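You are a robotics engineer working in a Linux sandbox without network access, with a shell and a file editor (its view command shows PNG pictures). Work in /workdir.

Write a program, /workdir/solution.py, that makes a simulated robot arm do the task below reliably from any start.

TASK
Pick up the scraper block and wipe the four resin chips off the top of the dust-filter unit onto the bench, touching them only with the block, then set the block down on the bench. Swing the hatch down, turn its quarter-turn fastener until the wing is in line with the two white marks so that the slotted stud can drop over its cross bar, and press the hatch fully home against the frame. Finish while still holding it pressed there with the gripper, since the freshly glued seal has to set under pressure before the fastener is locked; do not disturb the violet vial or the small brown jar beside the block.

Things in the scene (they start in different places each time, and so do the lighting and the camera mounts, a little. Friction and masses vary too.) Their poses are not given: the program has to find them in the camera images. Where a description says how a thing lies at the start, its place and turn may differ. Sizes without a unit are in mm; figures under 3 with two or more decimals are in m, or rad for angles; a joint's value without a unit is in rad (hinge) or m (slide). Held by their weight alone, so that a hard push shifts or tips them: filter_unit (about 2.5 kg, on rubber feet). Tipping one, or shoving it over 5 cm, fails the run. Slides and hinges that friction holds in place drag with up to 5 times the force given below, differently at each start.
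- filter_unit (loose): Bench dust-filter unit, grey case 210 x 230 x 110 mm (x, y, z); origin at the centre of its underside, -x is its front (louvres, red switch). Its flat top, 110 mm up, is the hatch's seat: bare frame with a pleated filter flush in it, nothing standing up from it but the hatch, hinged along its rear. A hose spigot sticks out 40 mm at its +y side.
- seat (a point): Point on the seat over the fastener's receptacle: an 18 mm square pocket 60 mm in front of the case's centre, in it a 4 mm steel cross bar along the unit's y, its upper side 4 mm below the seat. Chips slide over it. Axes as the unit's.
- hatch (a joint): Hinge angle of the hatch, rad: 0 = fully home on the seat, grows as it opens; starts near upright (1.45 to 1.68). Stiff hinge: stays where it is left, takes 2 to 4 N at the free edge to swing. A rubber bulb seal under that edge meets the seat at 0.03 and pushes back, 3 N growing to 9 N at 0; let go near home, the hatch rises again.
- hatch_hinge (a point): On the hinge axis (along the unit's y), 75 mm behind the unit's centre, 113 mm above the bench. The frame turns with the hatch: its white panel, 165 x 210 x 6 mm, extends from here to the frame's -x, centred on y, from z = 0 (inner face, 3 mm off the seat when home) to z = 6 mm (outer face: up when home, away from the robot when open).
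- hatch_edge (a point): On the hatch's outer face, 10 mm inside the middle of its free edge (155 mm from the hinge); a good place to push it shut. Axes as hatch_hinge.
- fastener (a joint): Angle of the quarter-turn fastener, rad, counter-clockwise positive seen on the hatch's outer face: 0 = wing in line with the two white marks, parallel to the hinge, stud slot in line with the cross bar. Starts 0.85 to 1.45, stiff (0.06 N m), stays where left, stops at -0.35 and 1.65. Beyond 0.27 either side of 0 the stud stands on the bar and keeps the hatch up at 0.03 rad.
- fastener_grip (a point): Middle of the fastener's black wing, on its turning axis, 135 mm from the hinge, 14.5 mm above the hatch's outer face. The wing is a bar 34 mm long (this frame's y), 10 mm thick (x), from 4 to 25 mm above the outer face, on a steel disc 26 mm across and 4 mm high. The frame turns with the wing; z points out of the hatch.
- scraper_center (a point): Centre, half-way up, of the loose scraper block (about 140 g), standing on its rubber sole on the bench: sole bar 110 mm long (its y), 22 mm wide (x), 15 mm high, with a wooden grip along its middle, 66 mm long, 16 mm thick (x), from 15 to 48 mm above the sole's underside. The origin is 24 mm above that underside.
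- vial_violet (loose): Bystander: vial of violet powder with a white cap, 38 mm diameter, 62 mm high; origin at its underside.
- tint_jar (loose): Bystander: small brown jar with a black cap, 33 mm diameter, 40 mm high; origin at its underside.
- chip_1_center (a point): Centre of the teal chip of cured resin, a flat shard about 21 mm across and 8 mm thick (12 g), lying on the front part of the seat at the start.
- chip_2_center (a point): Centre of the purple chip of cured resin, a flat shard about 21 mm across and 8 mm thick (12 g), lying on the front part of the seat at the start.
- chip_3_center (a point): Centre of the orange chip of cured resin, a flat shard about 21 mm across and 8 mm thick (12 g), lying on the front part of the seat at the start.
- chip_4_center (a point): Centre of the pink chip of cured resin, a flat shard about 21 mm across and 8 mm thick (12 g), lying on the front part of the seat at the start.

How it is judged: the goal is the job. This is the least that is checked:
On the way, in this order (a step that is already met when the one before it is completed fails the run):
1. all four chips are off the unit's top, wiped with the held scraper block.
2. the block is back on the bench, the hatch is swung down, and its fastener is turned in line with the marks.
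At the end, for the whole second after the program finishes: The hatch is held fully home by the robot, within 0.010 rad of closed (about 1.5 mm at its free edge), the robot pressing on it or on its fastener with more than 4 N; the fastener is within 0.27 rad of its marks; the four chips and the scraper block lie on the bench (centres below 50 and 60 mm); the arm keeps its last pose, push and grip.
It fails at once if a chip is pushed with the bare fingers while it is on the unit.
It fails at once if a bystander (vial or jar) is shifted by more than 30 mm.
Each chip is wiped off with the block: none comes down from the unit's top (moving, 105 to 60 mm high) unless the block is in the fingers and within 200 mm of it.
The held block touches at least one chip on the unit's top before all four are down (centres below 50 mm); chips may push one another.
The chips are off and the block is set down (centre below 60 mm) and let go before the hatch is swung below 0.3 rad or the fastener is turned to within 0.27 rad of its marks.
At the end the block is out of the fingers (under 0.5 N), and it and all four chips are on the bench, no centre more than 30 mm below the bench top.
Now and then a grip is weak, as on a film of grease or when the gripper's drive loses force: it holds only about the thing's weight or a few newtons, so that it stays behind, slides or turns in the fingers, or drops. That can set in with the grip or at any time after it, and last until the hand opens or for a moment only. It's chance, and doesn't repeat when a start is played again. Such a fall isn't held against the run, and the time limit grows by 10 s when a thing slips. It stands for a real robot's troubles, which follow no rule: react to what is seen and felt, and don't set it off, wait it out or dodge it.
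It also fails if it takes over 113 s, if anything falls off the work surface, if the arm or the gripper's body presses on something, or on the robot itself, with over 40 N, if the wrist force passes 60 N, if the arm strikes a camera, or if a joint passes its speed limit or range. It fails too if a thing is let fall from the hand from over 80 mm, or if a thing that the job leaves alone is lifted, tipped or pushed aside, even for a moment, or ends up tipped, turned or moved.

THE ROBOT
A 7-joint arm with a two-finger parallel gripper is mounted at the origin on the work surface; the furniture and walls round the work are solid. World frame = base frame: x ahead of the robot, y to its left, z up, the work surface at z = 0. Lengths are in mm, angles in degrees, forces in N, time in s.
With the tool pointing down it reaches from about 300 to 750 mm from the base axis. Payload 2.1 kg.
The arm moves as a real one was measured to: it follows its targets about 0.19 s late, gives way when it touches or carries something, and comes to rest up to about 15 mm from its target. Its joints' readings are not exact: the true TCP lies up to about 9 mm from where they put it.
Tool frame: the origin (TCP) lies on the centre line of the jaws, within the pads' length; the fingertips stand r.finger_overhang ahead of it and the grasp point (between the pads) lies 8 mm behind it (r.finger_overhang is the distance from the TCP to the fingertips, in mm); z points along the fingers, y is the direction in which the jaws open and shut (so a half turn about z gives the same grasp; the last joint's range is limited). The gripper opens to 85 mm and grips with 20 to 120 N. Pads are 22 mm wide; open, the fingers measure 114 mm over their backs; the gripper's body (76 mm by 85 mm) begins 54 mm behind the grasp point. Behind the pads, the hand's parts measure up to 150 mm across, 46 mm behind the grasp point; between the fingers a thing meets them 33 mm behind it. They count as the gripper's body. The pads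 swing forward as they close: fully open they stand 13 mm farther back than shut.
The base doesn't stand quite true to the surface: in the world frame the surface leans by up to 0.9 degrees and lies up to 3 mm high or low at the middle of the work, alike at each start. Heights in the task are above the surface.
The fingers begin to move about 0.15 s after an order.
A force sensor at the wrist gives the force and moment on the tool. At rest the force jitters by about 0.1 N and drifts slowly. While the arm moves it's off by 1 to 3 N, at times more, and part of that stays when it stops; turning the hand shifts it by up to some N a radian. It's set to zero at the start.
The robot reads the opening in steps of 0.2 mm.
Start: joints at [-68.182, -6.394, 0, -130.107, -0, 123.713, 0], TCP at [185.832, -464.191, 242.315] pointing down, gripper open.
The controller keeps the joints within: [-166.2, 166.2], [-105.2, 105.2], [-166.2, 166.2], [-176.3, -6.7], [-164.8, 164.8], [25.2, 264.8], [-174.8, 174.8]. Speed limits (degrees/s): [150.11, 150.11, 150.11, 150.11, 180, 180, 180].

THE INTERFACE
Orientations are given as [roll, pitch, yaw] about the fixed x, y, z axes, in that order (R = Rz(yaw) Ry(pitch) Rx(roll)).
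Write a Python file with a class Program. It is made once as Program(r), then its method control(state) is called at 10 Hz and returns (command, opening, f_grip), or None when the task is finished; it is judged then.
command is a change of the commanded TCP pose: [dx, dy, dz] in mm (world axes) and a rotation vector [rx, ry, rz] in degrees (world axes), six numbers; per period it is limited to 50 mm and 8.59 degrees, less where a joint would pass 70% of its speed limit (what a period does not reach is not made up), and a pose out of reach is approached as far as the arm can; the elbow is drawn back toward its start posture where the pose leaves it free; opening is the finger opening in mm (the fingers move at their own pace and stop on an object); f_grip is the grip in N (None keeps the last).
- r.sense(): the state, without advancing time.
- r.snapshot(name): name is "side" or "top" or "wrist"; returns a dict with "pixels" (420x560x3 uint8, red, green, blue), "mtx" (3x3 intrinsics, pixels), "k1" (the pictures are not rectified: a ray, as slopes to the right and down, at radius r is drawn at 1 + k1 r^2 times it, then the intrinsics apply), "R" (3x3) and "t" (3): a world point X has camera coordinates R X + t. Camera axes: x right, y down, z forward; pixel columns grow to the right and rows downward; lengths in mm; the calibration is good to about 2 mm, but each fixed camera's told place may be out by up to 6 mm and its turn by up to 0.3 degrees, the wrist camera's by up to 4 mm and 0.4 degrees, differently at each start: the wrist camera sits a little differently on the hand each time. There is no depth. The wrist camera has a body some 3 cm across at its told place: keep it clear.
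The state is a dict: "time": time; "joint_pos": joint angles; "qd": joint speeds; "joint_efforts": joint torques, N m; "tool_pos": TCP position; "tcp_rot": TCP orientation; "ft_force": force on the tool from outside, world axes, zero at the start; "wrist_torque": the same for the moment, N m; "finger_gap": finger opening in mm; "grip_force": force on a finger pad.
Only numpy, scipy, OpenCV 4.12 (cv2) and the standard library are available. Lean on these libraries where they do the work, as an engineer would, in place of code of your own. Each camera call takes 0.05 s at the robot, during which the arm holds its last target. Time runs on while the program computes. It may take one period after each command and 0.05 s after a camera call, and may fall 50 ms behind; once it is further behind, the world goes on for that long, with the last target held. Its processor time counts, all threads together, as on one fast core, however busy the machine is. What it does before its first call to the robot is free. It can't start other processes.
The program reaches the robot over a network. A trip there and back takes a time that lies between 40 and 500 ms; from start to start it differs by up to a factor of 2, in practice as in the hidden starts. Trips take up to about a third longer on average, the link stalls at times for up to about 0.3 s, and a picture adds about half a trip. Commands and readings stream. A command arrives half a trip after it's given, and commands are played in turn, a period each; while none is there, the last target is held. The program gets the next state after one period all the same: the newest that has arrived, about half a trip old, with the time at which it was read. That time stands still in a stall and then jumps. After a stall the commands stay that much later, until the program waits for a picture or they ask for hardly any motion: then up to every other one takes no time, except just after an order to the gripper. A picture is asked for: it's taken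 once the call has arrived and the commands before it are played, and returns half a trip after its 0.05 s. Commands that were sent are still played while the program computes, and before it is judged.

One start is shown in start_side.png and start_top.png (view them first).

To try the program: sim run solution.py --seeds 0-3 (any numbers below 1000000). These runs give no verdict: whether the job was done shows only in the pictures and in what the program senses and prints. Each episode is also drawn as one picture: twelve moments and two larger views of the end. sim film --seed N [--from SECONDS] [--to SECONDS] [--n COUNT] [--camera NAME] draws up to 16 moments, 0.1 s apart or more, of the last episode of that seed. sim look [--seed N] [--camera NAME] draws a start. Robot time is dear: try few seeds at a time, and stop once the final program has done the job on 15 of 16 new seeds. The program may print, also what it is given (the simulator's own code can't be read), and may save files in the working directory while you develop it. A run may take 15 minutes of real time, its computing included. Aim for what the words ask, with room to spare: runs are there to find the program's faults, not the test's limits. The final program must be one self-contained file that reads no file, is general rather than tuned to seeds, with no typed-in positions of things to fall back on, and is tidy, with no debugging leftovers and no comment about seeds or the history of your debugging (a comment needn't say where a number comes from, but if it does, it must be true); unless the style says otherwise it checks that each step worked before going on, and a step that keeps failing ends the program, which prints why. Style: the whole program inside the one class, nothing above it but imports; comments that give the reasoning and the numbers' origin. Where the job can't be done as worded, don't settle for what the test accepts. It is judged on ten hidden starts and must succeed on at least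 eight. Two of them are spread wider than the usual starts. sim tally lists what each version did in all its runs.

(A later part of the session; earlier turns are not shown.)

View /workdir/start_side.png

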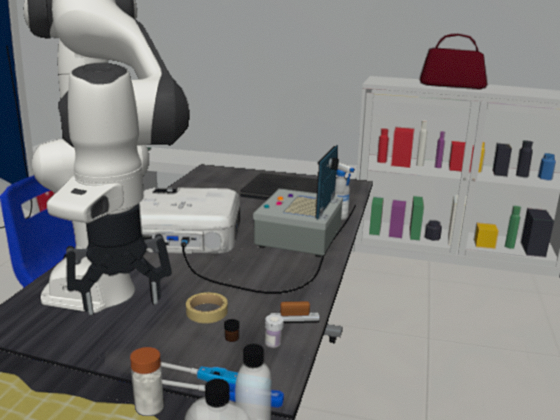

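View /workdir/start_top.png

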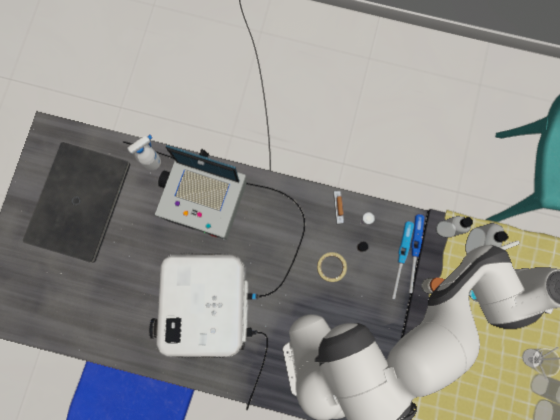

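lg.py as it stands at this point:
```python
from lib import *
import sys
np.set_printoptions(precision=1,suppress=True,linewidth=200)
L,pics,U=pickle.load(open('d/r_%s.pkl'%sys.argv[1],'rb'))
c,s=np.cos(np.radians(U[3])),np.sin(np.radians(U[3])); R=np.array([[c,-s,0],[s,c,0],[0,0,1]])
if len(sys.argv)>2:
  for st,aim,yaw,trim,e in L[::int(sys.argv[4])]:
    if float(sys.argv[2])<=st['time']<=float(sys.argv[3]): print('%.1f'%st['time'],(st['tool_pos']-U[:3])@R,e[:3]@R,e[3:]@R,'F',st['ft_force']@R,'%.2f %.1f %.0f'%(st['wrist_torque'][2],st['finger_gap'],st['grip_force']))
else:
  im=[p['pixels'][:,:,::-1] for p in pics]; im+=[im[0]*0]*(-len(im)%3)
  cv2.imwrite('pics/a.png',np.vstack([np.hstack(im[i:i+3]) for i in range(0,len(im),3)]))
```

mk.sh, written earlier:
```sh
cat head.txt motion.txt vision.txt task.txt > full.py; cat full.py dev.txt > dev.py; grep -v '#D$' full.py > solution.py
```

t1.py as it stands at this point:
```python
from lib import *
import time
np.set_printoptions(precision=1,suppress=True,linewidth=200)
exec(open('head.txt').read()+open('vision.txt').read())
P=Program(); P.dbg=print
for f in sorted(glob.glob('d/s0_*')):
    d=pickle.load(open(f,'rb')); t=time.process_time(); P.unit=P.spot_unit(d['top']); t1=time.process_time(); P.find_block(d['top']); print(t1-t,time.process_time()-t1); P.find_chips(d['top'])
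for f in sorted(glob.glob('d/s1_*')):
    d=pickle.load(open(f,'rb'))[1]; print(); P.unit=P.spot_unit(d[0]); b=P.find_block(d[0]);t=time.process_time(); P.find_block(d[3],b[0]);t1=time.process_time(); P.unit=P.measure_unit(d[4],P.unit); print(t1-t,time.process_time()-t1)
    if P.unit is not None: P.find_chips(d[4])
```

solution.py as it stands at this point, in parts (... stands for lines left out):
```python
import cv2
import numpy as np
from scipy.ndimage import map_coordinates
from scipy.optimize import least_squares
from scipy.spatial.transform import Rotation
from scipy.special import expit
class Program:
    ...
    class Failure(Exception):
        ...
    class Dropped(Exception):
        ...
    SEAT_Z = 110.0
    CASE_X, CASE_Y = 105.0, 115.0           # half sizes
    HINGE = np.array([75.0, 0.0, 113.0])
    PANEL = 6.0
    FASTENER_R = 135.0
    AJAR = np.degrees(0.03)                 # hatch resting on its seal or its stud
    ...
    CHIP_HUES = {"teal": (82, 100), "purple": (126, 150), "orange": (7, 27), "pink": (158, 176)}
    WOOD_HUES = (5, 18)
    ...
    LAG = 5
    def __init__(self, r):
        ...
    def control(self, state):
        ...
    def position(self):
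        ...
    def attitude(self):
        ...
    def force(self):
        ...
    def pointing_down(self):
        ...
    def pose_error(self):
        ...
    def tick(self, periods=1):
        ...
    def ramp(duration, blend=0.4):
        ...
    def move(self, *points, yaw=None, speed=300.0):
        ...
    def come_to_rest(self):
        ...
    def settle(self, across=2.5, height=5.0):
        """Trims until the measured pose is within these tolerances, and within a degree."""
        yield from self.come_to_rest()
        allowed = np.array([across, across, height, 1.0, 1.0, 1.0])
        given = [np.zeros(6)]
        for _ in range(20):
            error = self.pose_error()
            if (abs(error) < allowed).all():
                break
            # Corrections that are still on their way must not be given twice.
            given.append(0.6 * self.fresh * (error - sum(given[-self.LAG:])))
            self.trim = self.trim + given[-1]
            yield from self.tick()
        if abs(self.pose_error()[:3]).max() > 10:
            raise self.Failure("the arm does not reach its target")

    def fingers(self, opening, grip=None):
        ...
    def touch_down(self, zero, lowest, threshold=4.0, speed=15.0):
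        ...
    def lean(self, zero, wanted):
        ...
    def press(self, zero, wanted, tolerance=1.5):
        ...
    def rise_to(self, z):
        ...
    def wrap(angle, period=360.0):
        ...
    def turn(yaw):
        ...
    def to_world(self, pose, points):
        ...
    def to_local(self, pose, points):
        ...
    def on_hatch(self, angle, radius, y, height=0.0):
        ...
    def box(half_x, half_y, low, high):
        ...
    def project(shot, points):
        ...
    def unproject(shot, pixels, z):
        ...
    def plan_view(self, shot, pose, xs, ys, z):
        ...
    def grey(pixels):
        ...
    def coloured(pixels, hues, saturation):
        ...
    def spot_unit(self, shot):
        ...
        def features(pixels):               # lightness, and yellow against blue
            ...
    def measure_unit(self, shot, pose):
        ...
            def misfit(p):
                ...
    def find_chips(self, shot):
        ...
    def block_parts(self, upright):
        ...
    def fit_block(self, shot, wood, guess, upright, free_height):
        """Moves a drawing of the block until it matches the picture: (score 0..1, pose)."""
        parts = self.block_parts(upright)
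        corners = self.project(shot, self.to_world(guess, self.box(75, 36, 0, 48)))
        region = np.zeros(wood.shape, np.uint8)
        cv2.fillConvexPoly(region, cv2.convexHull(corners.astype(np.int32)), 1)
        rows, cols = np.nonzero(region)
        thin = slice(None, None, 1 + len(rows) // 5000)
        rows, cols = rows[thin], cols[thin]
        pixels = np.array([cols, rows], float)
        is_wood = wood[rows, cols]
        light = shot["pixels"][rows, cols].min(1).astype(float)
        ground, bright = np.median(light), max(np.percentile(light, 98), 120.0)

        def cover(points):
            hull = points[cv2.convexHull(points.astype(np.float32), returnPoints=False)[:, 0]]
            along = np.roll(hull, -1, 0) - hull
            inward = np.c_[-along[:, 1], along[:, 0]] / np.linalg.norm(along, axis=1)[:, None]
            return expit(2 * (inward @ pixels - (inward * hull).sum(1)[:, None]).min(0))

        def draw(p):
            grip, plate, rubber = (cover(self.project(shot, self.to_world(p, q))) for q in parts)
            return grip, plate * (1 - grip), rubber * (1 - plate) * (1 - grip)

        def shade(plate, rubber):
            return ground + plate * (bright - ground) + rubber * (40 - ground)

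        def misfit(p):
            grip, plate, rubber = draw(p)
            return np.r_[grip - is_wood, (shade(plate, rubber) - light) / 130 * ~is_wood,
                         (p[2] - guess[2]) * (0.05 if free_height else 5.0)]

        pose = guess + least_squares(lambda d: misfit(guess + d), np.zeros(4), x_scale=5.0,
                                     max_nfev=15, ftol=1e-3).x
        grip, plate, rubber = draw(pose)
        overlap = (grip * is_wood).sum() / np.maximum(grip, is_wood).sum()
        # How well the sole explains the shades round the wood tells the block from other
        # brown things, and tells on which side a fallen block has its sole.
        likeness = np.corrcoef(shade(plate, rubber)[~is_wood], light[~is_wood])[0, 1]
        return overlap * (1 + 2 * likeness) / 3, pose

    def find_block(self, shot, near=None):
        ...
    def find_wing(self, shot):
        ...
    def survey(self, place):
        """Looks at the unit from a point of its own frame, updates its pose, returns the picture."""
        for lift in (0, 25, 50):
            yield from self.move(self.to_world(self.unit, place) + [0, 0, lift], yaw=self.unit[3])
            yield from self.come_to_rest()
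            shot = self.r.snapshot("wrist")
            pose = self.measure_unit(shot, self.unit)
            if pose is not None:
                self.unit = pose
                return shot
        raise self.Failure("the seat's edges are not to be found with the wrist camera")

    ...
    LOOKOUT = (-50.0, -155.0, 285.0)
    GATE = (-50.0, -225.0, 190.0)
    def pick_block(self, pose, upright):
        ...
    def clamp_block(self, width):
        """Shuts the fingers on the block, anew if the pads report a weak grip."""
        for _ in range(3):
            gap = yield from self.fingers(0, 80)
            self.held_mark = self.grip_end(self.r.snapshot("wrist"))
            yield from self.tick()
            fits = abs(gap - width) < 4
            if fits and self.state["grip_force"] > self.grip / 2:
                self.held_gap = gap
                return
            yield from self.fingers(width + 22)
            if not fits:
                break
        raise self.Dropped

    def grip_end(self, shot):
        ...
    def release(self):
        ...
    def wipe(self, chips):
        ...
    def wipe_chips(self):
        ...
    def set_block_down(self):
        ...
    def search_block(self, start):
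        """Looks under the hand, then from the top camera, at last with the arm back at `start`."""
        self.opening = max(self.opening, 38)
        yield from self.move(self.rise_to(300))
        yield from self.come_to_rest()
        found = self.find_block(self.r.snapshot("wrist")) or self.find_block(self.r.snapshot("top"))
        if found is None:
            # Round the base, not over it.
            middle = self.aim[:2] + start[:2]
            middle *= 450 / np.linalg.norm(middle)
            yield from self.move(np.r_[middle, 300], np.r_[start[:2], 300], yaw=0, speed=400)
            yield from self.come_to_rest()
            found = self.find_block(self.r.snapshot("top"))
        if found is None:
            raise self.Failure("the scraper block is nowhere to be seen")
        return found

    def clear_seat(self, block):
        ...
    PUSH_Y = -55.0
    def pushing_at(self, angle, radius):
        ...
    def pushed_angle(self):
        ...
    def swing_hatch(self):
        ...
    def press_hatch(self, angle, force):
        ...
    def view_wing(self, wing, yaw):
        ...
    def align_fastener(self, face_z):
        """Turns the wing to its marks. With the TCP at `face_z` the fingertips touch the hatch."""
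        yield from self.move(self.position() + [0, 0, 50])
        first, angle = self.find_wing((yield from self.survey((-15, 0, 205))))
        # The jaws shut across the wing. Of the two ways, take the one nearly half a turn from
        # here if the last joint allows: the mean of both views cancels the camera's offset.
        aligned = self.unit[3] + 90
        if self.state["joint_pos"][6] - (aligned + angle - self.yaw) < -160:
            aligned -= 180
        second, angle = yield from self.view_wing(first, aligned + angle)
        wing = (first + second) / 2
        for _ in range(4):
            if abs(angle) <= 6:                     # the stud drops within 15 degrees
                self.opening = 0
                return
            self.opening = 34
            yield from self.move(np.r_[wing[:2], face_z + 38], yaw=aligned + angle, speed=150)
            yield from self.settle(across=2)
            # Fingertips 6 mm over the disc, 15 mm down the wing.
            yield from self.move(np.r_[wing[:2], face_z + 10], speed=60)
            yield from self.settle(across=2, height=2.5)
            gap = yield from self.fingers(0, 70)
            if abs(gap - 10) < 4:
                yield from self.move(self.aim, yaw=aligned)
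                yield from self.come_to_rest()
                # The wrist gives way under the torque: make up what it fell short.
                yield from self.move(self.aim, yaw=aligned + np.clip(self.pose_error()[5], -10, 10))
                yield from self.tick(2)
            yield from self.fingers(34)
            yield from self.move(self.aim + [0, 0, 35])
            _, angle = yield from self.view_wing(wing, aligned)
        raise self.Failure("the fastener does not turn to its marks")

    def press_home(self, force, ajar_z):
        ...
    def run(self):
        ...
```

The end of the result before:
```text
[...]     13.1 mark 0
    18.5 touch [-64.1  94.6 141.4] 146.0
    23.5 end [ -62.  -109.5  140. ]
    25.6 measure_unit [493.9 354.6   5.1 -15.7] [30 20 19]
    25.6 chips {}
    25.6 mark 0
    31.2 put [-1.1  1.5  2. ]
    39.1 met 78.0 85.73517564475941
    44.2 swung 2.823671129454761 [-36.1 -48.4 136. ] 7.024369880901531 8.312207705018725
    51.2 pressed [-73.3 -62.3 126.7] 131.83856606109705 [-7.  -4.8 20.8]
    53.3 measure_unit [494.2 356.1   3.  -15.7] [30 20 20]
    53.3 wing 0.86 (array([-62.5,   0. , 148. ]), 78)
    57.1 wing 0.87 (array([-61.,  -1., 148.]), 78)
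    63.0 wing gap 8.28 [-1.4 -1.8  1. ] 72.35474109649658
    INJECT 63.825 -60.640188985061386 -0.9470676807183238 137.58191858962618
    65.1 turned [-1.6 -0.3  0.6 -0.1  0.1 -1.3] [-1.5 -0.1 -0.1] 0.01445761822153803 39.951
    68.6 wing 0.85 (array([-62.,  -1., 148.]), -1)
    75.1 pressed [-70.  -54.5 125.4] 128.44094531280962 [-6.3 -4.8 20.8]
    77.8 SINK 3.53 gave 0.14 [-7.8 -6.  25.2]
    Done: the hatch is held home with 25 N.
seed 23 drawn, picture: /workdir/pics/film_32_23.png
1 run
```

```bash
cd /workdir; sim film --seed 20 --from 9.4 --to 10.9 --n 12 --camera wrist; python3 lg.py 16820952938; cp pics/a.png pics/b.png; python3 lg.py 17010111659; python3 -c "
import cv2,numpy as np
a=cv2.imread('pics/a.png');b=cv2.imread('pics/b.png');cv2.imwrite('pics/a.png',np.vstack([b[420:1260],a[420:840]]))"
```

View /workdir/pics/a.png

```text
picture: /workdir/pics/part_1_20.png
```

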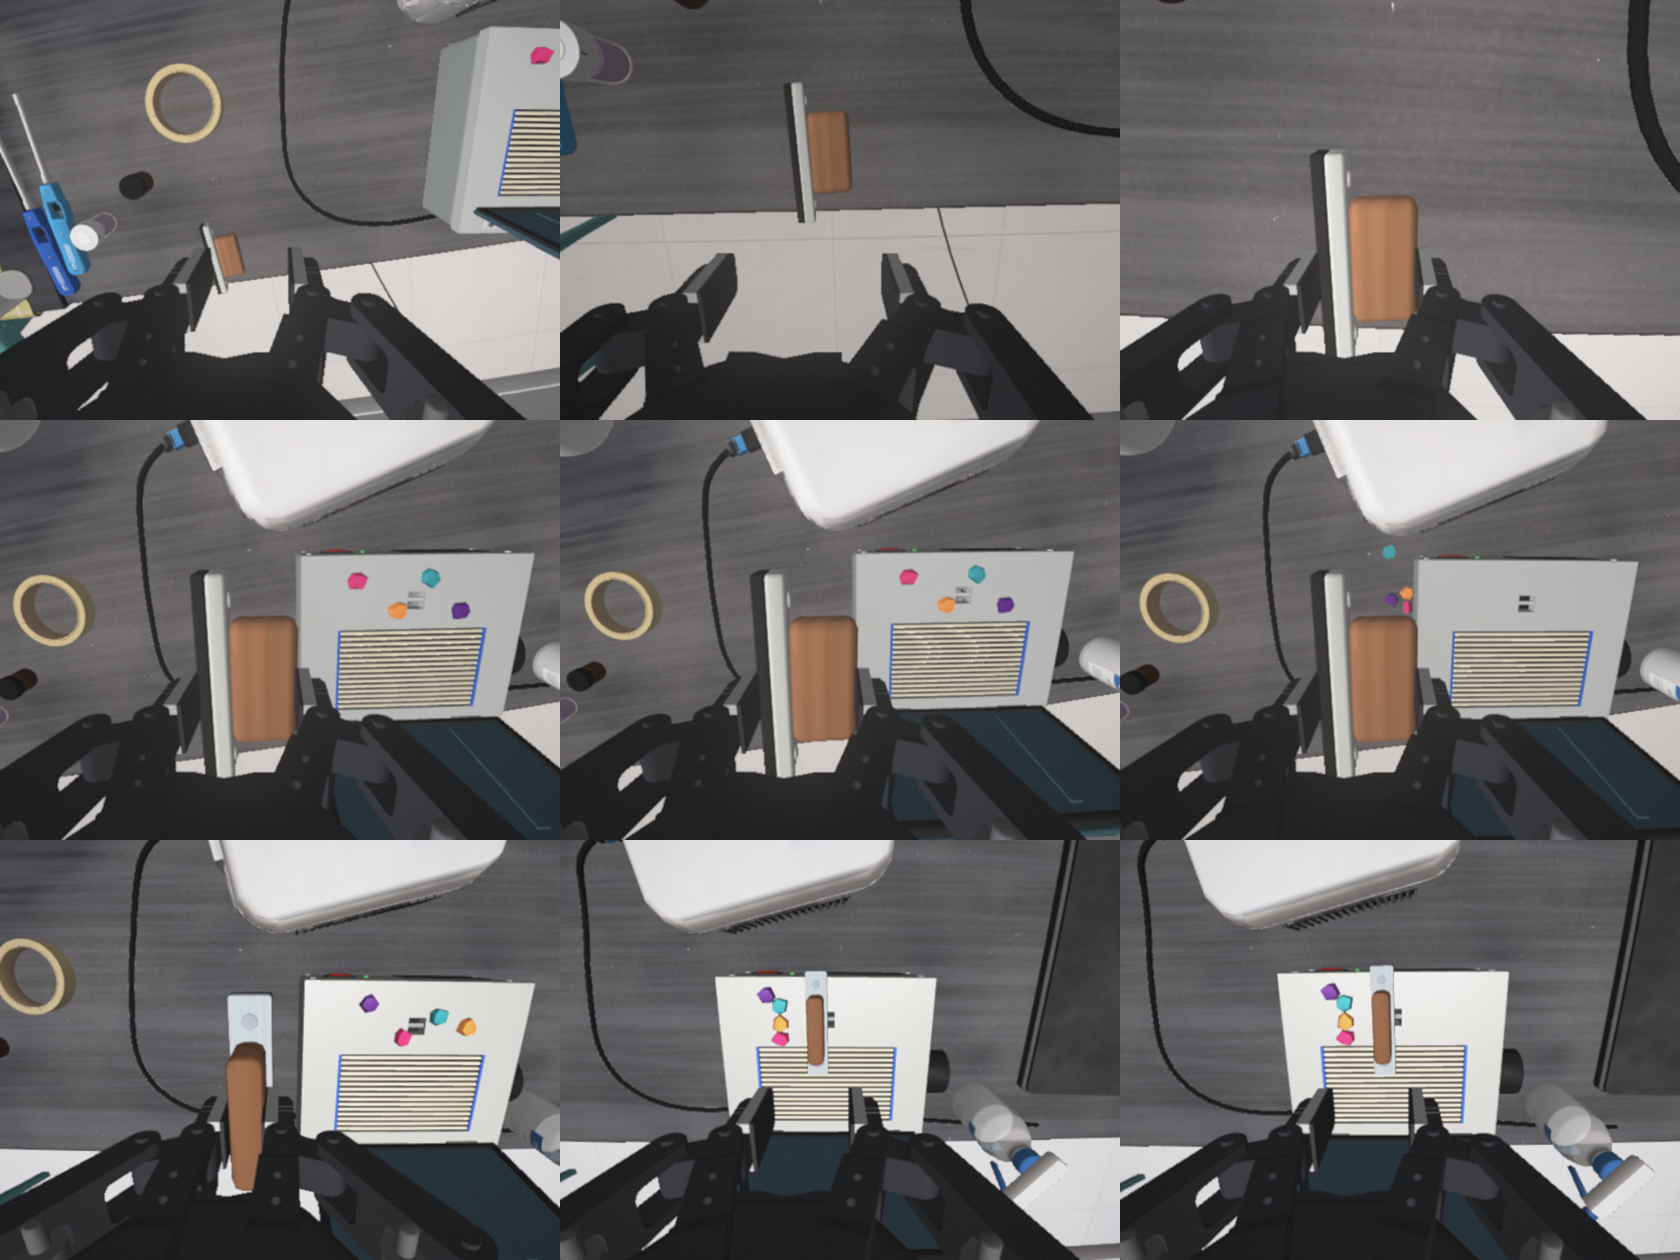

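```bash
cd /workdir; python3 - <<'E'
s=open('task.txt').read()
s=s.replace("            fits = abs(gap - width) < 4\n","            fits = abs(gap + 2 - width) < 4         # the pads give about 2 mm\n")
s=s.replace("if abs(gap - 10) < 4:","if abs(gap + 2 - 10) < 5:               # the 10 mm wing is between the pads")
s=s.replace('''at last with the arm back at `start`."""''','''at last with the arm moved away."""''')
a=s.index("            # Round the base, not over it."); b=s.index("            yield from self.come_to_rest()\n            found = self.find_block(self.r.snapshot(\"top\"))")
s=s[:a]+'''            away = max(start[:2], self.to_world(self.unit, self.GATE)[:2],
                       key=lambda place: np.linalg.norm(place - self.aim[:2]))
            middle = self.aim[:2] + away
            middle *= 450 / np.linalg.norm(middle)  # round the base, not over it
            yield from self.move(np.r_[middle, 300], np.r_[away, 300], yaw=0, speed=400)
'''+s[b:]
open('task.txt','w').write(s)
s=open('vision.txt').read()
s=s.replace('''        return overlap * (1 + 2 * likeness) / 3, pose''','''        weight = 0.3 if guess[2] > self.SEAT_Z / 2 else 0.67    # it hardly shows on the light seat
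        return overlap * (1 - weight + weight * likeness), pose''')
open('vision.txt','w').write(s)
E
sh mk.sh
mk(){ (cat dev.py; sed "s/COND/$2/;s/NN/$3/;s/OP/$4/" inj.txt) > inj_$1.py; }
mk d "s.held_gap and s.wipes and y<-125" 8 40
mk e "not s.held_gap and s.wipes and st['grip_force']>60 and st['finger_gap']<10 and abs(s.pose_error()[5])>8" 20 60
(sim run inj_d.py --seeds 24 > oi_d.txt 2>&1); sim run inj_e.py --seeds 25 > oi_e.txt 2>&1; cat oi_[de].txt | grep -vE 'settle|area|spot_unit|measure' | cut -c1-150
```

```bash
cd /workdir; cat solution.py | sed -n '1,60p;330,700p'; grep -n 'dbg' solution.py; awk 'length>100' solution.py
```

```text
seed 24: ran (73.49 s, 0.78 s of it while the program computed)
  peaks (forces smoothed over 0.04 s; joint_speed as a share of its limit): {'wrist_N': 24.13, 'joint_speed': 0.42}
  printed:
    id 17400176761
    0.0 block 0.62 (array([ 411.7, -114. ,   -0. ,  177. ]), True)
    3.6 block 0.83 (array([ 413.8, -131.3,   -8.1,  178.3]), True)
    9.5 gap 14.697 78.7913703918457
    13.8 chips {'teal': array([-75.7,  21. ]), 'purple': array([-45.8,  58.7]), 'orange': array([-49.8, -10.7]), 'pink': array([-84.3, -54.5])}
    13.8 mark 0
    19.4 touch [-63.3  95.3 140.5] 146.0
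    24.4 end [ -64.6 -108.7  138.7]
    INJECT 25.7833 -65.11955222800442 -125.2853945353372 170.75345405244641
    26.7 chips {}
    26.7 mark 49
    The block is not in the fingers: looking for it again.
    28.8 block 0.7 (array([460.2, 142.2,  -0. , 310. ]), False)
    34.8 met 82.0 87.8976213871642
    40.0 swung 4.116462920442262 [-30.8 -49.  138.4] 4.058529373888692 5.249998175881131
    46.2 pressed [-72.9 -62.7 131.5] 131.59053718078735 [-6.4 -5.1 19.8]
    48.3 wing 0.92 (array([-61. ,  -0.5, 148. ]), 70)
    52.1 wing 0.81 (array([-52.5,   5. , 148. ]), 70)
    57.7 wing gap 8.073 [-0.8 -0.7  2.2] 71.32346391677856
    59.7 turned [ 1.5  0.6 -0.   0.8  0.1 -2.1] [-5.6 -1.9  5.2] 0.12932382672708326 8.073
    63.2 wing 0.85 (array([-53.5,  -1.5, 148. ]), -1)
    69.6 pressed [-66.7 -55.5 129.8] 128.18917230409122 [-5.  -4.  18.6]
    72.0 SINK 3.5 gave 0.1 [-6.3 -5.  22.4]
    Done: the hatch is held home with 22 N.
seed 24 drawn, picture: /workdir/pics/film_33_24.png
1 run
seed 25: ran (71.96 s, 0.84 s of it while the program computed)
  peaks (forces smoothed over 0.04 s; joint_speed as a share of its limit): {'wrist_N': 17.67, 'joint_speed': 0.39}
  printed:
    id 17487449349
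    0.0 block 0.49 (array([ 436. , -129.3,   -0. , -166.9]), True)
    3.7 block 0.69 (array([ 446.7, -137.7,   -7.3, -166.6]), True)
    8.9 gap 14.697 78.82075309753418
    13.4 chips {'teal': array([-75.3, -48. ]), 'purple': array([-58.1,  58.7]), 'orange': array([-85.9,  19.1]), 'pink': array([-56.4, -12. ])}
    13.4 mark 0
    19.2 touch [-69.1  96.4 141.4] 146.0
    24.2 end [ -67.9 -109.9  139.9]
    26.5 chips {}
    26.5 mark 0
    33.3 put [-1.5  0.6  1.6]
    41.9 met 78.0 86.24552533028948
    46.9 swung 1.5795037012516668 [-30.3 -56.8 133.2] 1.625062121950837 2.7112742291823233
    52.7 pressed [-73.2 -63.4 131.7] 131.7272797870816 [-4.7 -4.2 16.3]
    54.9 wing 0.9 (array([-62. ,   0.5, 148. ]), 71)
    59.0 wing 0.84 (array([-61.5,   6.5, 148. ]), 70)
    64.4 wing gap 8.073 [-2.3 -2.5  2.8] 71.7783522605896
    INJECT 64.6333 -62.15332644682723 3.9415263380099956 141.87523215180704
    66.4 turned [-3.2 -0.2 -1.   0.3  0.4 -1.7] [ 0.3  0.3 -0.2] 0.003732149186732394 60.03
    69.9 wing 0.31 (array([-71.5,  11. , 148. ]), -6)
    Stopped: the fastener's wing is not to be seen on the shut hatch.
seed 25 drawn, picture: /workdir/pics/film_34_25.png
1 run
```

```text
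import cv2
import numpy as np
from scipy.ndimage import map_coordinates
from scipy.optimize import least_squares
from scipy.spatial.transform import Rotation
from scipy.special import expit


class Program:
    """Wipes the chips off the filter unit, shuts its hatch, aligns the fastener, presses home.

    The job is one generator that yields a command per period. The top camera finds things
    roughly; the wrist camera then measures them from the hand, which cancels most of the arm's
    own position error; contact heights are felt. Units: mm, degrees, N, s.
    A "pose" is (x, y, z, yaw) of a thing, with z the height of what it stands on.
    """

    class Failure(Exception):
        """A step that cannot be made to work."""

    class Dropped(Exception):
        """The block has left the fingers."""

    # Sizes from the task description.
    SEAT_Z = 110.0
    CASE_X, CASE_Y = 105.0, 115.0           # half sizes
    HINGE = np.array([75.0, 0.0, 113.0])
    PANEL = 6.0
    FASTENER_R = 135.0
    AJAR = np.degrees(0.03)                 # hatch resting on its seal or its stud

    # OpenCV hue ranges (0..180) round the colours seen in the cameras.
    CHIP_HUES = {"teal": (82, 100), "purple": (126, 150), "orange": (7, 27), "pink": (158, 176)}
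    WOOD_HUES = (5, 18)

    # Periods from giving a command to reading its effect: the arm's lag plus a network trip.
    LAG = 5

    def __init__(self, r):
        self.r = r
        self.state = r.sense()
        self.fresh = True                   # False while the link stalls
        # The commanded pose is the wanted one plus a trim against the joints' stiction.
        self.aim, self.yaw = self.position(), float(self.state["tcp_rot"][2])
        self.trim = np.zeros(6)
        self.sent = self.position(), self.attitude()
        self.opening, self.grip = 85.0, 40.0
        self.held_gap = None                # finger gap on the block while it is held
        self.held_mark = None               # where the held block ends in the wrist picture
        self.hold_z = None                  # TCP height over the held block's underside
        self.unit = None                    # pose of the filter unit
        self.block_home = None              # where the block stood: known to be free bench
        self.wipes = 0
        self.job = self.run()

    def control(self, state):
        self.fresh = state["time"] > self.state["time"]
        self.state = state
        try:
            return next(self.job, None)
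        pixels = np.array([cols, rows], float)
        is_wood = wood[rows, cols]
        light = shot["pixels"][rows, cols].min(1).astype(float)
        ground, bright = np.median(light), max(np.percentile(light, 98), 120.0)

        def cover(points):
            hull = points[cv2.convexHull(points.astype(np.float32), returnPoints=False)[:, 0]]
            along = np.roll(hull, -1, 0) - hull
            inward = np.c_[-along[:, 1], along[:, 0]] / np.linalg.norm(along, axis=1)[:, None]
            return expit(2 * (inward @ pixels - (inward * hull).sum(1)[:, None]).min(0))

        def draw(p):
            grip, plate, rubber = (cover(self.project(shot, self.to_world(p, q))) for q in parts)
            return grip, plate * (1 - grip), rubber * (1 - plate) * (1 - grip)

        def shade(plate, rubber):
            return ground + plate * (bright - ground) + rubber * (40 - ground)

        def misfit(p):
            grip, plate, rubber = draw(p)
            return np.r_[grip - is_wood, (shade(plate, rubber) - light) / 130 * ~is_wood,
                         (p[2] - guess[2]) * (0.05 if free_height else 5.0)]

        pose = guess + least_squares(lambda d: misfit(guess + d), np.zeros(4), x_scale=5.0,
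                                     max_nfev=15, ftol=1e-3).x
        grip, plate, rubber = draw(pose)
        overlap = (grip * is_wood).sum() / np.maximum(grip, is_wood).sum()
        # How well the sole explains the shades round the wood tells the block from other
        # brown things, and tells on which side a fallen block has its sole.
        likeness = np.corrcoef(shade(plate, rubber)[~is_wood], light[~is_wood])[0, 1]
        weight = 0.3 if guess[2] > self.SEAT_Z / 2 else 0.67    # it hardly shows on the light seat
        return overlap * (1 - weight + weight * likeness), pose

    def find_block(self, shot, near=None):
        """(pose, upright) of the best block-like patch of wood colour, or None.

        With `near`, the rough pose, this is a close view, which gives the height too.
        """
        mask = self.coloured(shot["pixels"], self.WOOD_HUES, 85)
        count, labels, stats, _ = cv2.connectedComponentsWithStats(mask)
        best, result = 0.3, None
        for i in range(1, count):
            if stats[i, cv2.CC_STAT_AREA] < 40:
                continue
            wood = labels == i
            pixels = np.argwhere(wood)[:, ::-1]
            high = self.to_local(self.unit, self.unproject(shot, pixels.mean(0), self.SEAT_Z + 25))[0]
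            on_unit = abs(high[0]) < self.CASE_X and abs(high[1]) < self.CASE_Y
            floor = self.SEAT_Z if on_unit else 0.0
            points = self.unproject(shot, pixels, floor + 35)[:, :2]
            centre = points.mean(0)
            spread, axes = np.linalg.eigh(np.cov(points.T))
            length = np.sqrt(12 * spread[1])                # of an even bar with this variance
            if not (45 < length < 100 and 250 < np.linalg.norm(centre) < 780):
                continue
            if near is not None and np.linalg.norm(centre - near[:2]) > 60:
                continue
            yaw = np.degrees(np.arctan2(axes[1, 1], axes[0, 1]))
            for upright, flip in ((True, 0), (False, 0), (False, 180)):
                guess = np.r_[centre, floor, yaw + flip]
                score, pose = self.fit_block(shot, wood, guess, upright, near is not None)
                if score > best:
                    best, result = score, (pose, upright)
                if upright and score > 0.7:
                    break
        return result

    def find_wing(self, shot):
        """World position of the wing's top and its angle from the marks, hatch down.

        From above the wing is a black bar with a white stripe, across a light disc. The marks
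        are parallel to the hinge, so the unit's long edges give their direction best.
        """
        centre, cell = self.on_hatch(self.AJAR, self.FASTENER_R, 0, 25), 0.5
        span = np.arange(-70, 71) * cell
        view = self.grey(self.plan_view(shot, self.unit, centre[0] + span, span, centre[2]))
        grid = np.stack(np.meshgrid(span[34:-34], span[34:-34], [0], indexing="ij"), -1)[:, :, 0]
        best, found = 0.0, None
        for angle in range(-50, 130):
            x, y, _ = np.moveaxis(grid @ self.turn(angle), -1, 0)
            drawing = np.where(np.hypot(x, y) < 12, 170, 110).astype(np.float32)
            drawing[(abs(x) < 5) & (abs(y) < 17)] = 30
            drawing[(abs(x) < 1.2) & (abs(y) < 14)] = 230
            drawing = cv2.GaussianBlur(drawing, (0, 0), 1.2)
            scores = cv2.matchTemplate(view, drawing, cv2.TM_CCOEFF_NORMED)
            _, score, _, (col, row) = cv2.minMaxLoc(scores)
            if score > best:
                best, found = score, (centre + [span[row + 36], span[col + 36], 0], angle)
        if best < 0.55:
            raise self.Failure("the fastener's wing is not to be seen on the shut hatch")
        return self.to_world(self.unit, found[0]), found[1]

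    def survey(self, place):
        """Looks at the unit from a point of its own frame, updates its pose, returns the picture."""
        for lift in (0, 25, 50):
            yield from self.move(self.to_world(self.unit, place) + [0, 0, lift], yaw=self.unit[3])
            yield from self.come_to_rest()
            shot = self.r.snapshot("wrist")
            pose = self.measure_unit(shot, self.unit)
            if pose is not None:
                self.unit = pose
                return shot
        raise self.Failure("the seat's edges are not to be found with the wrist camera")

    # ------------------------------------------------------------------ block and chips

    # Unit-frame places. From LOOKOUT the wrist camera sees the whole seat past the held block;
    # going by GATE keeps the hand clear of the case and of the upright hatch.
    LOOKOUT = (-50.0, -155.0, 285.0)
    GATE = (-50.0, -225.0, 190.0)

    def pick_block(self, pose, upright):
        """Takes the block from its rough pose; raises Dropped if the fingers miss or lose it."""
        bearing = np.degrees(np.arctan2(pose[1], pose[0]))
        on_unit = pose[2] > self.SEAT_Z / 2
        # Of the two equal grasps, the one with the camera on the robot's side, off the hatch.
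        facing = self.unit[3] if on_unit else bearing
        yaw = facing + self.wrap(pose[3] - facing, 180)
        # 11 mm of play a side, no more: the vial and the jar stand close by.
        width = 16 if upright else 48
        self.opening = width + 22
        view = self.to_world(np.r_[pose[:3], yaw], [10, 0, 175] if on_unit else [35, 0, 135])
        yield from self.move(self.rise_to(285), np.r_[view[:2], 285], view, yaw=yaw)
        yield from self.come_to_rest()
        found = self.find_block(self.r.snapshot("wrist"), near=pose)
        if found is None:
            raise self.Dropped
        pose, upright = found
        yaw += self.wrap(pose[3] - yaw, 180)
        if self.block_home is None:
            self.block_home = np.r_[pose[:3], yaw]

        if upright:
            # Fingertips 25 mm up: 10 mm over the sole bar, and far over the 8 mm chips.
            width, self.hold_z = 16, 25 + self.r.finger_overhang
            self.opening = width + 22
        else:
            # A fallen block is only 22 mm high, so its height is felt. The fingertips, 3 mm
            # farther back at this opening, are put 12 mm up, which still clears the chips.
            width, self.hold_z = 48, 12 - 3 + self.r.finger_overhang
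            self.opening = 0
            top = 22 + self.r.finger_overhang
            yield from self.move(self.to_world(pose, [0, -15, top + 20]), yaw=yaw, speed=150)
            yield from self.settle()
            if not (yield from self.touch_down(self.force(), pose[2] + top - 15)):
                raise self.Dropped
            pose[2] = self.position()[2] - top
            yield from self.move(self.aim + [0, 0, 30])
            yield from self.fingers(width + 22)

        yield from self.move(pose[:3] + [0, 0, self.hold_z + 40], yaw=yaw, speed=150)
        yield from self.settle()
        zero = self.force()
        for u in self.ramp(0.8):
            self.aim[2] = pose[2] + self.hold_z + 40 * (1 - u)
            yield from self.tick()
            if self.force()[2] - zero[2] > 8:       # a finger has landed on something
                raise self.Dropped
        yield from self.settle(height=2.5 if upright else 1.0)
        yield from self.clamp_block(width)
        if on_unit:
            yield from self.move(self.aim + [0, 0, 50], speed=150)
        else:
            # Straight up, until the sole is well over the 62 mm vial.
            yield from self.move(self.aim + [0, 0, 100], speed=150)
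            yield from self.move(self.to_world(self.unit, self.GATE), yaw=self.unit[3])

    def clamp_block(self, width):
        """Shuts the fingers on the block, anew if the pads report a weak grip."""
        for _ in range(3):
            gap = yield from self.fingers(0, 80)
            self.held_mark = self.grip_end(self.r.snapshot("wrist"))
            yield from self.tick()
            fits = abs(gap + 2 - width) < 4         # the pads give about 2 mm
            if fits and self.state["grip_force"] > self.grip / 2:
                self.held_gap = gap
                return
            yield from self.fingers(width + 22)
            if not fits:
                break
        raise self.Dropped

    def grip_end(self, shot):
        """Picture row at which the held block's wood ends: it changes if the block slips."""
        wood = self.coloured(shot["pixels"], self.WOOD_HUES, 85)
        count, _, stats, _ = cv2.connectedComponentsWithStats(wood)
        return stats[1 + stats[1:, cv2.CC_STAT_AREA].argmax(), cv2.CC_STAT_TOP] if count > 1 else 0

    def release(self):
        opening, self.held_gap = self.held_gap + 20, None
        if (yield from self.fingers(opening)) < opening - 5:
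            raise self.Failure("the fingers do not open")

    def wipe(self, chips):
        """One stroke toward the unit's -y side, where the bench is free of spigot and hatch."""
        spots = np.array(list(chips.values()))
        # The 110 mm sole is centred on the chips; past x = -10 the hand would near the hatch.
        x = np.clip((spots[:, 0].min() + spots[:, 0].max()) / 2, -70, -10)
        # It starts near the far edge, and half a chip plus 14 mm for errors behind the last one.
        half_width = max(11.0, self.held_gap / 2)
        y = half_width + np.clip(spots[:, 1].max() + 25, 84, self.CASE_Y - 8)
        finish = -self.CASE_Y + half_width - 4      # the leading face just past the edge
        level = self.SEAT_Z + self.hold_z
        path = self.to_world(self.unit, [(x, y - 30, level + 45), (x, y, level + 15)])
        yield from self.move(*path, yaw=self.unit[3], speed=250)
        yield from self.settle(across=3)
        zero = self.force()
        if not (yield from self.touch_down(zero, self.unit[2] + level - 18)):
            raise self.Failure("the block does not meet the seat")
        contact = self.position()[2]
        self.wipes += 1

        # 4 N keeps the sole down without dragging the unit. The soft arm trails its target,
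        # so the stroke ends on the measured position, slowly, not to fling the chips.
        while y > finish - 60:
            left = self.to_local(self.unit, self.position())[1] - finish
            if left < 0:
                break
            loose = (self.state["finger_gap"] > self.held_gap + 2
                     or self.position()[2] < contact - (self.hold_z - 12) / 2)
            if loose and left > 25:
                # Leave it on the seat, to be taken afresh. The arm is unloaded first, or the
                # freed fingers would spring down among the chips.
                yield from self.move(self.position() + [0, 0, 4])
                yield from self.release()
                raise self.Dropped
            y -= 0.1 * np.clip(1.2 * left, 15, 50) * self.fresh
            self.aim[:2] = self.to_world(self.unit, [x, y, 0])[:2]
            self.lean(zero, 4)
            yield from self.tick()
        yield from self.move(self.aim + [0, 0, 35], speed=100)

    def wipe_chips(self):
        """True once the seat is seen clear; False if the block should be taken afresh."""
        for strokes in range(3):
            shot = yield from self.survey(self.LOOKOUT)
            chips = self.find_chips(shot)
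            if not chips and not self.wipes:
                raise self.Failure("no chips are to be seen on the unit")
            if not chips:
                return True
            if strokes == 2 or abs(self.grip_end(shot) - self.held_mark) > 5:
                return False
            yield from self.wipe(chips)

    def set_block_down(self):
        spot = self.block_home[:3] + [0, 0, self.hold_z]
        # A block that has slipped hangs lower, so the feeling starts higher.
        slipped = abs(self.grip_end(self.r.snapshot("wrist")) - self.held_mark) > 5
        yield from self.move(self.to_world(self.unit, self.GATE), spot + [0, 0, 100],
                             yaw=self.block_home[3])
        yield from self.tick(2)                     # the lagging arm must not cut this corner
        yield from self.move(spot + [0, 0, 40 if slipped else 14], speed=150)
        yield from self.settle(across=4)
        if not (yield from self.touch_down(self.force(), spot[2] - 20)):
            raise self.Failure("the block does not meet the bench")
        yield from self.release()
        yield from self.move(self.aim + [0, 0, 120])

    def search_block(self, start):
        """Looks under the hand, then from the top camera, at last with the arm moved away."""
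        self.opening = max(self.opening, 38)
        yield from self.move(self.rise_to(300))
        yield from self.come_to_rest()
        found = self.find_block(self.r.snapshot("wrist")) or self.find_block(self.r.snapshot("top"))
        if found is None:
            away = max(start[:2], self.to_world(self.unit, self.GATE)[:2],
                       key=lambda place: np.linalg.norm(place - self.aim[:2]))
            middle = self.aim[:2] + away
            middle *= 450 / np.linalg.norm(middle)  # round the base, not over it
            yield from self.move(np.r_[middle, 300], np.r_[away, 300], yaw=0, speed=400)
            yield from self.come_to_rest()
            found = self.find_block(self.r.snapshot("top"))
        if found is None:
            raise self.Failure("the scraper block is nowhere to be seen")
        return found

    def clear_seat(self, block):
        """Ends with the chips off the unit and the block let go on the bench."""
        start, clear = self.aim.copy(), False
        for _ in range(5):
            block = block or (yield from self.search_block(start))
            if self.wipes and block[0][2] < self.SEAT_Z / 2:
                # A block that fell onto the bench after its work was done may stay there.
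                if clear or not self.find_chips((yield from self.survey(self.LOOKOUT))):
                    return
            try:
                yield from self.pick_block(*block)
                clear = yield from self.wipe_chips()
                yield from self.set_block_down()
                if clear:
                    return
            except self.Dropped:
                print("The block is not in the fingers: looking for it again.")
            block = None
        raise self.Failure("the chips are not wiped off after five tries with the block")

    # ------------------------------------------------------------------ hatch and fastener

    # The hatch is pushed this far off its middle, so that the fingers miss the wing.
    PUSH_Y = -55.0

    def pushing_at(self, angle, radius):
        """TCP that puts the near corner of the shut, 22 mm wide fingertips on the hatch."""
        corner = self.on_hatch(angle, radius, self.PUSH_Y)
        return self.to_world(self.unit, corner + [11, 0, self.r.finger_overhang])

    def pushed_angle(self):
        """The hatch's angle if the fingertips are on it."""
        x, _, z = (self.to_local(self.unit, self.position()) - self.HINGE
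                   - [11, 0, self.r.finger_overhang])
        return np.degrees(np.arctan2(z, -x) - np.arcsin(self.PANEL / np.hypot(x, z)))

    def swing_hatch(self):
        """Draws the hatch down from behind until it is nearly shut; returns the hinge's drag."""
        self.opening = 0
        # The hatch stands at 96 degrees at most, its edge 278 mm up; come round its side.
        angle = 103.0
        behind = self.pushing_at(angle, 148)
        beside = self.to_world(self.unit, [100, -200, 320])
        yield from self.move(self.rise_to(200), beside, np.r_[behind[:2], beside[2]], yaw=self.unit[3])
        yield from self.move(behind, speed=150)
        yield from self.settle(across=4, height=3)
        zero = self.force()
        while (self.force() - zero) @ self.turn(self.unit[3])[:, 0] < 2.5 and angle > 78:
            angle -= 1.0 * self.fresh
            self.aim = self.pushing_at(angle, 148)
            yield from self.tick()

        # A level pull of some 9 N at this height would tip the 2.5 kg unit. So from first
        # contact the fingers also slide toward the hinge: their friction holds its rear down.
        met, drags = angle, []
        while self.pushed_angle() > 14:
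            load = self.force() - zero
            if np.linalg.norm(load) > 38 or angle < -30:
                raise self.Failure("the hatch does not swing down")
            now = np.radians(self.pushed_angle())
            drags.append(load @ self.turn(self.unit[3]) @ [np.sin(now), 0, np.cos(now)])
            angle -= min(2.0, 1.0 + 0.05 * (met - angle)) * self.fresh
            self.aim = self.pushing_at(angle, max(116, 148 - 3.0 * (met - angle)))
            yield from self.tick()
        yield from self.come_to_rest()
        yield from self.move(self.position() + [0, 0, 25])
        return np.median(drags)

    def press_hatch(self, angle, force):
        """Presses near the free edge of a hatch that is open by about `angle`.

        Returns the TCP's height under that load, and the force reading without it.
        """
        spot = self.pushing_at(0, 154)
        over = np.r_[spot[:2], self.pushing_at(angle, 154)[2] + 8]
        yield from self.move(np.r_[spot[:2], max(self.aim[2], over[2])], yaw=self.unit[3])
        yield from self.move(over, speed=150)
        yield from self.settle(across=6)
        zero = self.force()
        met = yield from self.touch_down(zero, spot[2] - 15, threshold=force - 8, speed=22)
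        if not (met and (yield from self.press(zero, force))):
            raise self.Failure("the hatch gives no steady resistance")
        return self.position()[2], zero

    def view_wing(self, wing, yaw):
        """Measures the wing with the camera, which is 70 mm behind the TCP, about over it."""
        yield from self.move(wing + self.turn(yaw) @ [45, 0, 55], yaw=yaw)
        yield from self.come_to_rest()
        return self.find_wing(self.r.snapshot("wrist"))

    def align_fastener(self, face_z):
        """Turns the wing to its marks. With the TCP at `face_z` the fingertips touch the hatch."""
        yield from self.move(self.position() + [0, 0, 50])
        first, angle = self.find_wing((yield from self.survey((-15, 0, 205))))
            high = self.to_local(self.unit, self.unproject(shot, pixels.mean(0), self.SEAT_Z + 25))[0]
        """Looks at the unit from a point of its own frame, updates its pose, returns the picture."""
        yield from self.move(self.rise_to(200), beside, np.r_[behind[:2], beside[2]], yaw=self.unit[3])
```

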